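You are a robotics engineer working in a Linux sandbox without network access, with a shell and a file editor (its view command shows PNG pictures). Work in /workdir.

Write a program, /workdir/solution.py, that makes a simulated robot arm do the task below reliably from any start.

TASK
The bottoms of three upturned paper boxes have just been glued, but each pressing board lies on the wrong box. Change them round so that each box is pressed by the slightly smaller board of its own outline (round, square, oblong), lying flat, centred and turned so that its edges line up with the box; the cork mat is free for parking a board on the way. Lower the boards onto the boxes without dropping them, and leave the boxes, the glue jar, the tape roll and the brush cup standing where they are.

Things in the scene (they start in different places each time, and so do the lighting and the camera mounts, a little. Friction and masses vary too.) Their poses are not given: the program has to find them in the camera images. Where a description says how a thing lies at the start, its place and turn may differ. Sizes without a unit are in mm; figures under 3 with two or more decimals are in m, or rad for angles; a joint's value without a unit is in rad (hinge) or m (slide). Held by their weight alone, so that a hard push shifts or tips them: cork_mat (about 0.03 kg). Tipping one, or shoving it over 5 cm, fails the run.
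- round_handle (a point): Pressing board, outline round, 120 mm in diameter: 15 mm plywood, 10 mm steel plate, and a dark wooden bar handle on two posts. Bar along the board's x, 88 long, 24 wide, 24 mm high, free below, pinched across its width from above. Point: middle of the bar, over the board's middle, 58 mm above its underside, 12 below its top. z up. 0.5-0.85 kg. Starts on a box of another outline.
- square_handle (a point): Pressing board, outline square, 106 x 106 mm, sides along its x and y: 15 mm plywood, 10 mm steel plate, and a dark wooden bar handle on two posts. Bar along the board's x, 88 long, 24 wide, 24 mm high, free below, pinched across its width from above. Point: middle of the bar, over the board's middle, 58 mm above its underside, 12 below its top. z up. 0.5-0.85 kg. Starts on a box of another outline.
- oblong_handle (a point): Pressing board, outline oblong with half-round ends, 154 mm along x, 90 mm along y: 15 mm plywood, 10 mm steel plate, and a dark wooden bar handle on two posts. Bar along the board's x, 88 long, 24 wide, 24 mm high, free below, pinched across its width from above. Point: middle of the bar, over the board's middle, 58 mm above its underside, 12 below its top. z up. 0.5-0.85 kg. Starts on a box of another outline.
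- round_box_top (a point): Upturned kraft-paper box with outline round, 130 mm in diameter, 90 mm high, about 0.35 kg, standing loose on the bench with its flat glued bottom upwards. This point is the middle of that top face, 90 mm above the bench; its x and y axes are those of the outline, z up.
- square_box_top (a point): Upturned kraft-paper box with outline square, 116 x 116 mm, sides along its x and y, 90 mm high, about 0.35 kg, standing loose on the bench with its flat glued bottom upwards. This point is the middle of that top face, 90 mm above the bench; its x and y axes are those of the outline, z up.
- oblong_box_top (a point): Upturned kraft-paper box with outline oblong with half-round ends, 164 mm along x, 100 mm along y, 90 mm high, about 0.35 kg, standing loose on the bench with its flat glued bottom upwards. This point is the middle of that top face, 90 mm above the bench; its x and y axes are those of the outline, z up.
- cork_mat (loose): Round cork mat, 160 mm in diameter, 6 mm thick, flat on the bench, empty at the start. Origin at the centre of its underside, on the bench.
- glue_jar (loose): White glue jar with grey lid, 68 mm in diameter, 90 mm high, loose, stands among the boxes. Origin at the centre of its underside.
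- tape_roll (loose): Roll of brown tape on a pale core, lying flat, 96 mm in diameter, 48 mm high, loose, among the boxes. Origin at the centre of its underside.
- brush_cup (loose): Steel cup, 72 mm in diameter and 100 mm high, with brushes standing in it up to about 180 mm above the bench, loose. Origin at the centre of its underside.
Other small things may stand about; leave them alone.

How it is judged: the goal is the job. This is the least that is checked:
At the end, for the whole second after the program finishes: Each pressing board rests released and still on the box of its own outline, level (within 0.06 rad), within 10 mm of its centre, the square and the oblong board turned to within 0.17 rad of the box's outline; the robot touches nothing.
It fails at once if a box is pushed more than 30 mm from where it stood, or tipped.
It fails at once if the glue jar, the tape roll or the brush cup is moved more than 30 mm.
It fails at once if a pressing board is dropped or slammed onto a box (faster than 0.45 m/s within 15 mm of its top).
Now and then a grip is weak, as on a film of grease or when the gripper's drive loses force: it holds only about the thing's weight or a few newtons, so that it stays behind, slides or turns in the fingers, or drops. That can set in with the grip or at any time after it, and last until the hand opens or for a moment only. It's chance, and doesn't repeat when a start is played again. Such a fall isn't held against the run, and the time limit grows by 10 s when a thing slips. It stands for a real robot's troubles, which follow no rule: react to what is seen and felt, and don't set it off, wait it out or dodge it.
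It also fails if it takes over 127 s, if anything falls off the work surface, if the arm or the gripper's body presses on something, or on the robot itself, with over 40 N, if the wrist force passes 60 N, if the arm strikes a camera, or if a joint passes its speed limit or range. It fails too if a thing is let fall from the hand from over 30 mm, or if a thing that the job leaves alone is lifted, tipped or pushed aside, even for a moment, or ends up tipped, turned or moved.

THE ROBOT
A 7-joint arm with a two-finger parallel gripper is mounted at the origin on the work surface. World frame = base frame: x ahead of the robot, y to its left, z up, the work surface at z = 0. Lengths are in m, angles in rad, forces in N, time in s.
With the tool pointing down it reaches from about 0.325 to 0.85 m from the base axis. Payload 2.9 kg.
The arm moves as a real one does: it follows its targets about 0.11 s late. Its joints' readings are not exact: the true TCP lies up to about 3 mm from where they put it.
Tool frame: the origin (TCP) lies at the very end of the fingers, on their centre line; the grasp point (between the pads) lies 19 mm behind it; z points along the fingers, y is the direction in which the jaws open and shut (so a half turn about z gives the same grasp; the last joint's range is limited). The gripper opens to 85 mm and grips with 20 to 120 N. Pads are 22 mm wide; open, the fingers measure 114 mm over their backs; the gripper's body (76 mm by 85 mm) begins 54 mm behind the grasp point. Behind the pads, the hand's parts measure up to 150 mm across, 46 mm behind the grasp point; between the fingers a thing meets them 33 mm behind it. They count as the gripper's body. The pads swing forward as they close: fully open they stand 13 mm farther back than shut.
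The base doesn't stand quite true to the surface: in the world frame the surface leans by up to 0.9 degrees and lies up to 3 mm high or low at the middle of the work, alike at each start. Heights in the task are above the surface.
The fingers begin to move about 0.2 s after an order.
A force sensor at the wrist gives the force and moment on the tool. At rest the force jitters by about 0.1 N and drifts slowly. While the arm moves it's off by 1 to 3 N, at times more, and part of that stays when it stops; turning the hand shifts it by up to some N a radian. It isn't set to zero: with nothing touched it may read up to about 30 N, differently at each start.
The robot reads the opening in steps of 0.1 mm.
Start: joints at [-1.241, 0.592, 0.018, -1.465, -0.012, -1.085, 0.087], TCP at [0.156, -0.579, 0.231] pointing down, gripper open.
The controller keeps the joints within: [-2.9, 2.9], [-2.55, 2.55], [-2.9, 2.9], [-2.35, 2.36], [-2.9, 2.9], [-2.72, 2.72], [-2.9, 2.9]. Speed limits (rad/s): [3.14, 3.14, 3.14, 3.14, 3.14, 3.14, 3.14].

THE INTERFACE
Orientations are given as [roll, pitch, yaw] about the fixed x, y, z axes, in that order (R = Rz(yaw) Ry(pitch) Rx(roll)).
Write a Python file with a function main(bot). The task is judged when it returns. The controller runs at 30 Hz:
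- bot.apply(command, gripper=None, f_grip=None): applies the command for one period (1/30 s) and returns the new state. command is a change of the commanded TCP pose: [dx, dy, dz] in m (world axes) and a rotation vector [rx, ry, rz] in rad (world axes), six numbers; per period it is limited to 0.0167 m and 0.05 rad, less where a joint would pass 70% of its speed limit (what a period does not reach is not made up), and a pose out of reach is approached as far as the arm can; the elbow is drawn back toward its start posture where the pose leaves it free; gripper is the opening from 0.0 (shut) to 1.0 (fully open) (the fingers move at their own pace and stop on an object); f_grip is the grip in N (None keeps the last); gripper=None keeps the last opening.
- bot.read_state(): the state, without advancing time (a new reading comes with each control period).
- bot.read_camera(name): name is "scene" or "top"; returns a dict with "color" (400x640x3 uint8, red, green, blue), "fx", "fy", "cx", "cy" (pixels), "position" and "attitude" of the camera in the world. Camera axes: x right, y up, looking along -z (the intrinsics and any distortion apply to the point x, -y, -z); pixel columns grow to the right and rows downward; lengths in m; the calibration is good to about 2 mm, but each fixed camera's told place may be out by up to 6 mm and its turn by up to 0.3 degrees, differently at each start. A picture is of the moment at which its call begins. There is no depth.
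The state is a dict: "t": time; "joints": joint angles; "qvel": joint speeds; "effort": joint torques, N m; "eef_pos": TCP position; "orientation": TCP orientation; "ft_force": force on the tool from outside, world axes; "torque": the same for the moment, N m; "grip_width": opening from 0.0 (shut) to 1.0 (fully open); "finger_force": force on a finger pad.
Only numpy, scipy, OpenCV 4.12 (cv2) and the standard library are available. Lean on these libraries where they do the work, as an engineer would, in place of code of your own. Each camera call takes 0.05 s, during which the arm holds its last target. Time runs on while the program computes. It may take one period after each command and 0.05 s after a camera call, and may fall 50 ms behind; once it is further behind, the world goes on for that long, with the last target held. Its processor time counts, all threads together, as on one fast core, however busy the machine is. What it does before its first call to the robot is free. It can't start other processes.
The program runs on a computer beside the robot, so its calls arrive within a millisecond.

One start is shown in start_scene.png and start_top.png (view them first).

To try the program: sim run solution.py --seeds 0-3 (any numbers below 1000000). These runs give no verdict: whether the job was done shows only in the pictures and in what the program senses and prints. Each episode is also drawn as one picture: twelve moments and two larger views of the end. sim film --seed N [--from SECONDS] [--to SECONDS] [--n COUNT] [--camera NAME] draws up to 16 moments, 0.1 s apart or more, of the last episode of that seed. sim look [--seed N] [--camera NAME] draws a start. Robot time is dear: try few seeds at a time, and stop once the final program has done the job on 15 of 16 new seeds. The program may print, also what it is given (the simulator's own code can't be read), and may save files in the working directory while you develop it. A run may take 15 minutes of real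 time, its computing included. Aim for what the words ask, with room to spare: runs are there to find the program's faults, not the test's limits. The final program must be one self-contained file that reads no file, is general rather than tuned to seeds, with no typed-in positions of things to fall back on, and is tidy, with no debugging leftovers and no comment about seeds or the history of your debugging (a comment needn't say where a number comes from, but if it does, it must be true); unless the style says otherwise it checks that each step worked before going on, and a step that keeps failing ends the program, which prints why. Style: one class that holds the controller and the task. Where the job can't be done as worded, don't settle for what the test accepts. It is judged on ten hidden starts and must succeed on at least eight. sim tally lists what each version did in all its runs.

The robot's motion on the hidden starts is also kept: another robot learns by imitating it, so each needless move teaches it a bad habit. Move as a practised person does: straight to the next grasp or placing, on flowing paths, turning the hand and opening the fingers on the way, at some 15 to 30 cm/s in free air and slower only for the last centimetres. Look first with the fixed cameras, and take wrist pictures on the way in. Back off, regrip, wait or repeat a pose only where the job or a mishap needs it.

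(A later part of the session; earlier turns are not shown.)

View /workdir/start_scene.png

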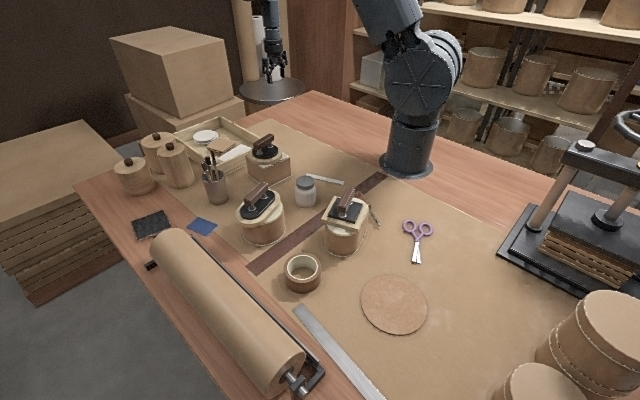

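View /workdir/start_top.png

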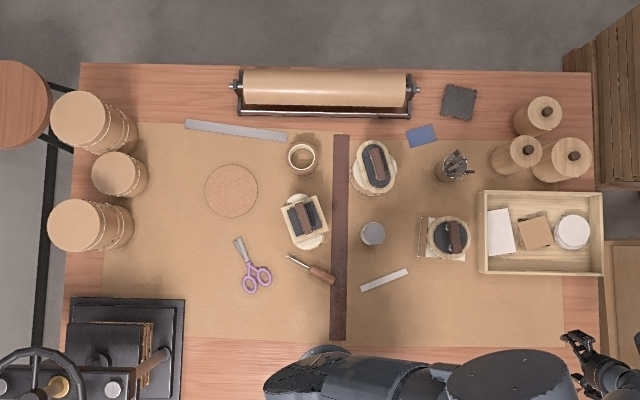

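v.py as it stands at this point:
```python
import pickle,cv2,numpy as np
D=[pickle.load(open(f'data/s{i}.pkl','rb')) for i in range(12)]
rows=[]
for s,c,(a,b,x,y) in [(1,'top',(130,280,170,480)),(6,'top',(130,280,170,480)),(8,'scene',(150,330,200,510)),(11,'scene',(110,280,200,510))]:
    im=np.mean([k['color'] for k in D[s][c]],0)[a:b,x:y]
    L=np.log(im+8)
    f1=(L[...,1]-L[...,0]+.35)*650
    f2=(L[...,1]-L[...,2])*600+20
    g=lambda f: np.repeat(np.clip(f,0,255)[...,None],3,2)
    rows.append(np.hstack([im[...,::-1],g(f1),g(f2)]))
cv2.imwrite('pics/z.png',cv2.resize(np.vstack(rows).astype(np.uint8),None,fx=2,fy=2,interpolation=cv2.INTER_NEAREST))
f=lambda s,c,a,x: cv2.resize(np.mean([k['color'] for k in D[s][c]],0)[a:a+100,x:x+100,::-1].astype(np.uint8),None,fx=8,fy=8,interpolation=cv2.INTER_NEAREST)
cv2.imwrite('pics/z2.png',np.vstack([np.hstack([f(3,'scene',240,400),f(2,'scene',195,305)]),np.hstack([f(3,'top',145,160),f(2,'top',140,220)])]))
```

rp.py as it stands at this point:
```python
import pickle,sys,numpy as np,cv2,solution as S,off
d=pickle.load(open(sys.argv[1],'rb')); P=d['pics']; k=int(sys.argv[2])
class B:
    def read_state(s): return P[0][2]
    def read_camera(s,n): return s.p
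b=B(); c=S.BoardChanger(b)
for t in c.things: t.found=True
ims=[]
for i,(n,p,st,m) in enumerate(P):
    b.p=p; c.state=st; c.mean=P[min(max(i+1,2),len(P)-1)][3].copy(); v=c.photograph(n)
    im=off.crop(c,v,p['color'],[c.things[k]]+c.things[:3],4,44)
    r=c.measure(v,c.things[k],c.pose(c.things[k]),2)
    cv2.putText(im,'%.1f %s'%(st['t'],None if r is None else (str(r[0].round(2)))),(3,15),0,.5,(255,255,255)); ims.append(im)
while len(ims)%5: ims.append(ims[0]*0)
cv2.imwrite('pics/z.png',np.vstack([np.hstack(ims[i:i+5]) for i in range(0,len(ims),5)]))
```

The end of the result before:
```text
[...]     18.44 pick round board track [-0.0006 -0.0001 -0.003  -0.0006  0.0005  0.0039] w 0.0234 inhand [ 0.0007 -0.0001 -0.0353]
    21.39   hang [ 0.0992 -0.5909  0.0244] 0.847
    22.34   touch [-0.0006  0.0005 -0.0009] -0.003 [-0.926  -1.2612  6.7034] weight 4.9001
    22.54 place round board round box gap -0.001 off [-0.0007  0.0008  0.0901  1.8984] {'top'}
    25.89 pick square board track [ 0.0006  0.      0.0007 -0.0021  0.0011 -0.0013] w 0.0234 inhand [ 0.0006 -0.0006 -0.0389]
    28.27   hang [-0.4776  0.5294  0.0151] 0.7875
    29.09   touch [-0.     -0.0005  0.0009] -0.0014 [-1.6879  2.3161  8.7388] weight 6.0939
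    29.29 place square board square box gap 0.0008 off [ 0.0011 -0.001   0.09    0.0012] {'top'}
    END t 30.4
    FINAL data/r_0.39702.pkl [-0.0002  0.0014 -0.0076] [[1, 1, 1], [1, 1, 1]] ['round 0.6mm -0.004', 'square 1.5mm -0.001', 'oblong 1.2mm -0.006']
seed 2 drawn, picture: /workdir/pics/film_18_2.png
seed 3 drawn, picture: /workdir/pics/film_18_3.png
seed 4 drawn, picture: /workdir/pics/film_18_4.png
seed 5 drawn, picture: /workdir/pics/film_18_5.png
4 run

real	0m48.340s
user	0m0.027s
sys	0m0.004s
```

```bash
cd /workdir; cat > pl.py <<'E'
import pickle,sys,numpy as np,cv2
L=pickle.load(open(sys.argv[1],'rb'))['log']
g=lambda k: np.array([l[2][k] for l in L]); t=g('t'); p=g('eef_pos')
cum=np.cumsum([l[0] for l in L],0)+[.156,-.579,.231,0,0,-1.307]
v=np.r_[0,np.linalg.norm(np.diff(p,axis=0),axis=1)/np.diff(t)]
yaw=np.unwrap(g('orientation')[:,2])
rows=[('speed',[v]),('z',[p[:,2],cum[:,2]]),('yaw,cmd,q7,pred',[yaw,cum[:,5],g('joints')[:,6],np.arctan2(p[:,1],p[:,0])-yaw]),('F',list((g('ft_force')-g('ft_force')[0]).T)),('w,ff',[g('grip_width')*85,g('finger_force')])]
im=np.full((220*len(rows),1900,3),255,np.uint8); X=lambda t:40+t/L[-1][2]['t']*1850
for s in range(int(t[-1])+1): cv2.line(im,(int(X(s)),0),(int(X(s)),2000),(225,225,225)); cv2.putText(im,str(s),(int(X(s)),im.shape[0]-3),0,.4,(0,0,0))
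for i,(n,ys) in enumerate(rows):
    lo,hi=np.min(ys),np.max(ys); cv2.putText(im,'%s %.2f..%.2f'%(n,lo,hi),(5,220*i+14),0,.5,(0,0,0))
    for y,c in zip(ys,[(0,0,220),(0,150,0),(220,0,0),(0,0,0)]): cv2.polylines(im,[np.c_[X(t),220*i+210-(y-lo)/(hi-lo)*190].astype(np.int32)],0,c,1,16)
cv2.imwrite('pics/z2.png',im)
E
python3 pl.py data/r_0.38810.pkl; sed -i 's/c.things\[k\],c.pose(c.things\[k\]),2/c.things[k],2/; s/c.mean=P\[min(max(i+1,2),len(P)-1)\]/c.mean=P[max(i,2)]/; s/\[c.things\[k\]\]+c.things\[:3\],4,44/[c.things[k]],3,48/; s/%5/%6/; s/i+5/i+6/; s/len(ims),5/len(ims),6/' rp.py; python3 rp.py data/r_0.38810.pkl 2
```

View /workdir/pics/z2.png

View /workdir/pics/z.png

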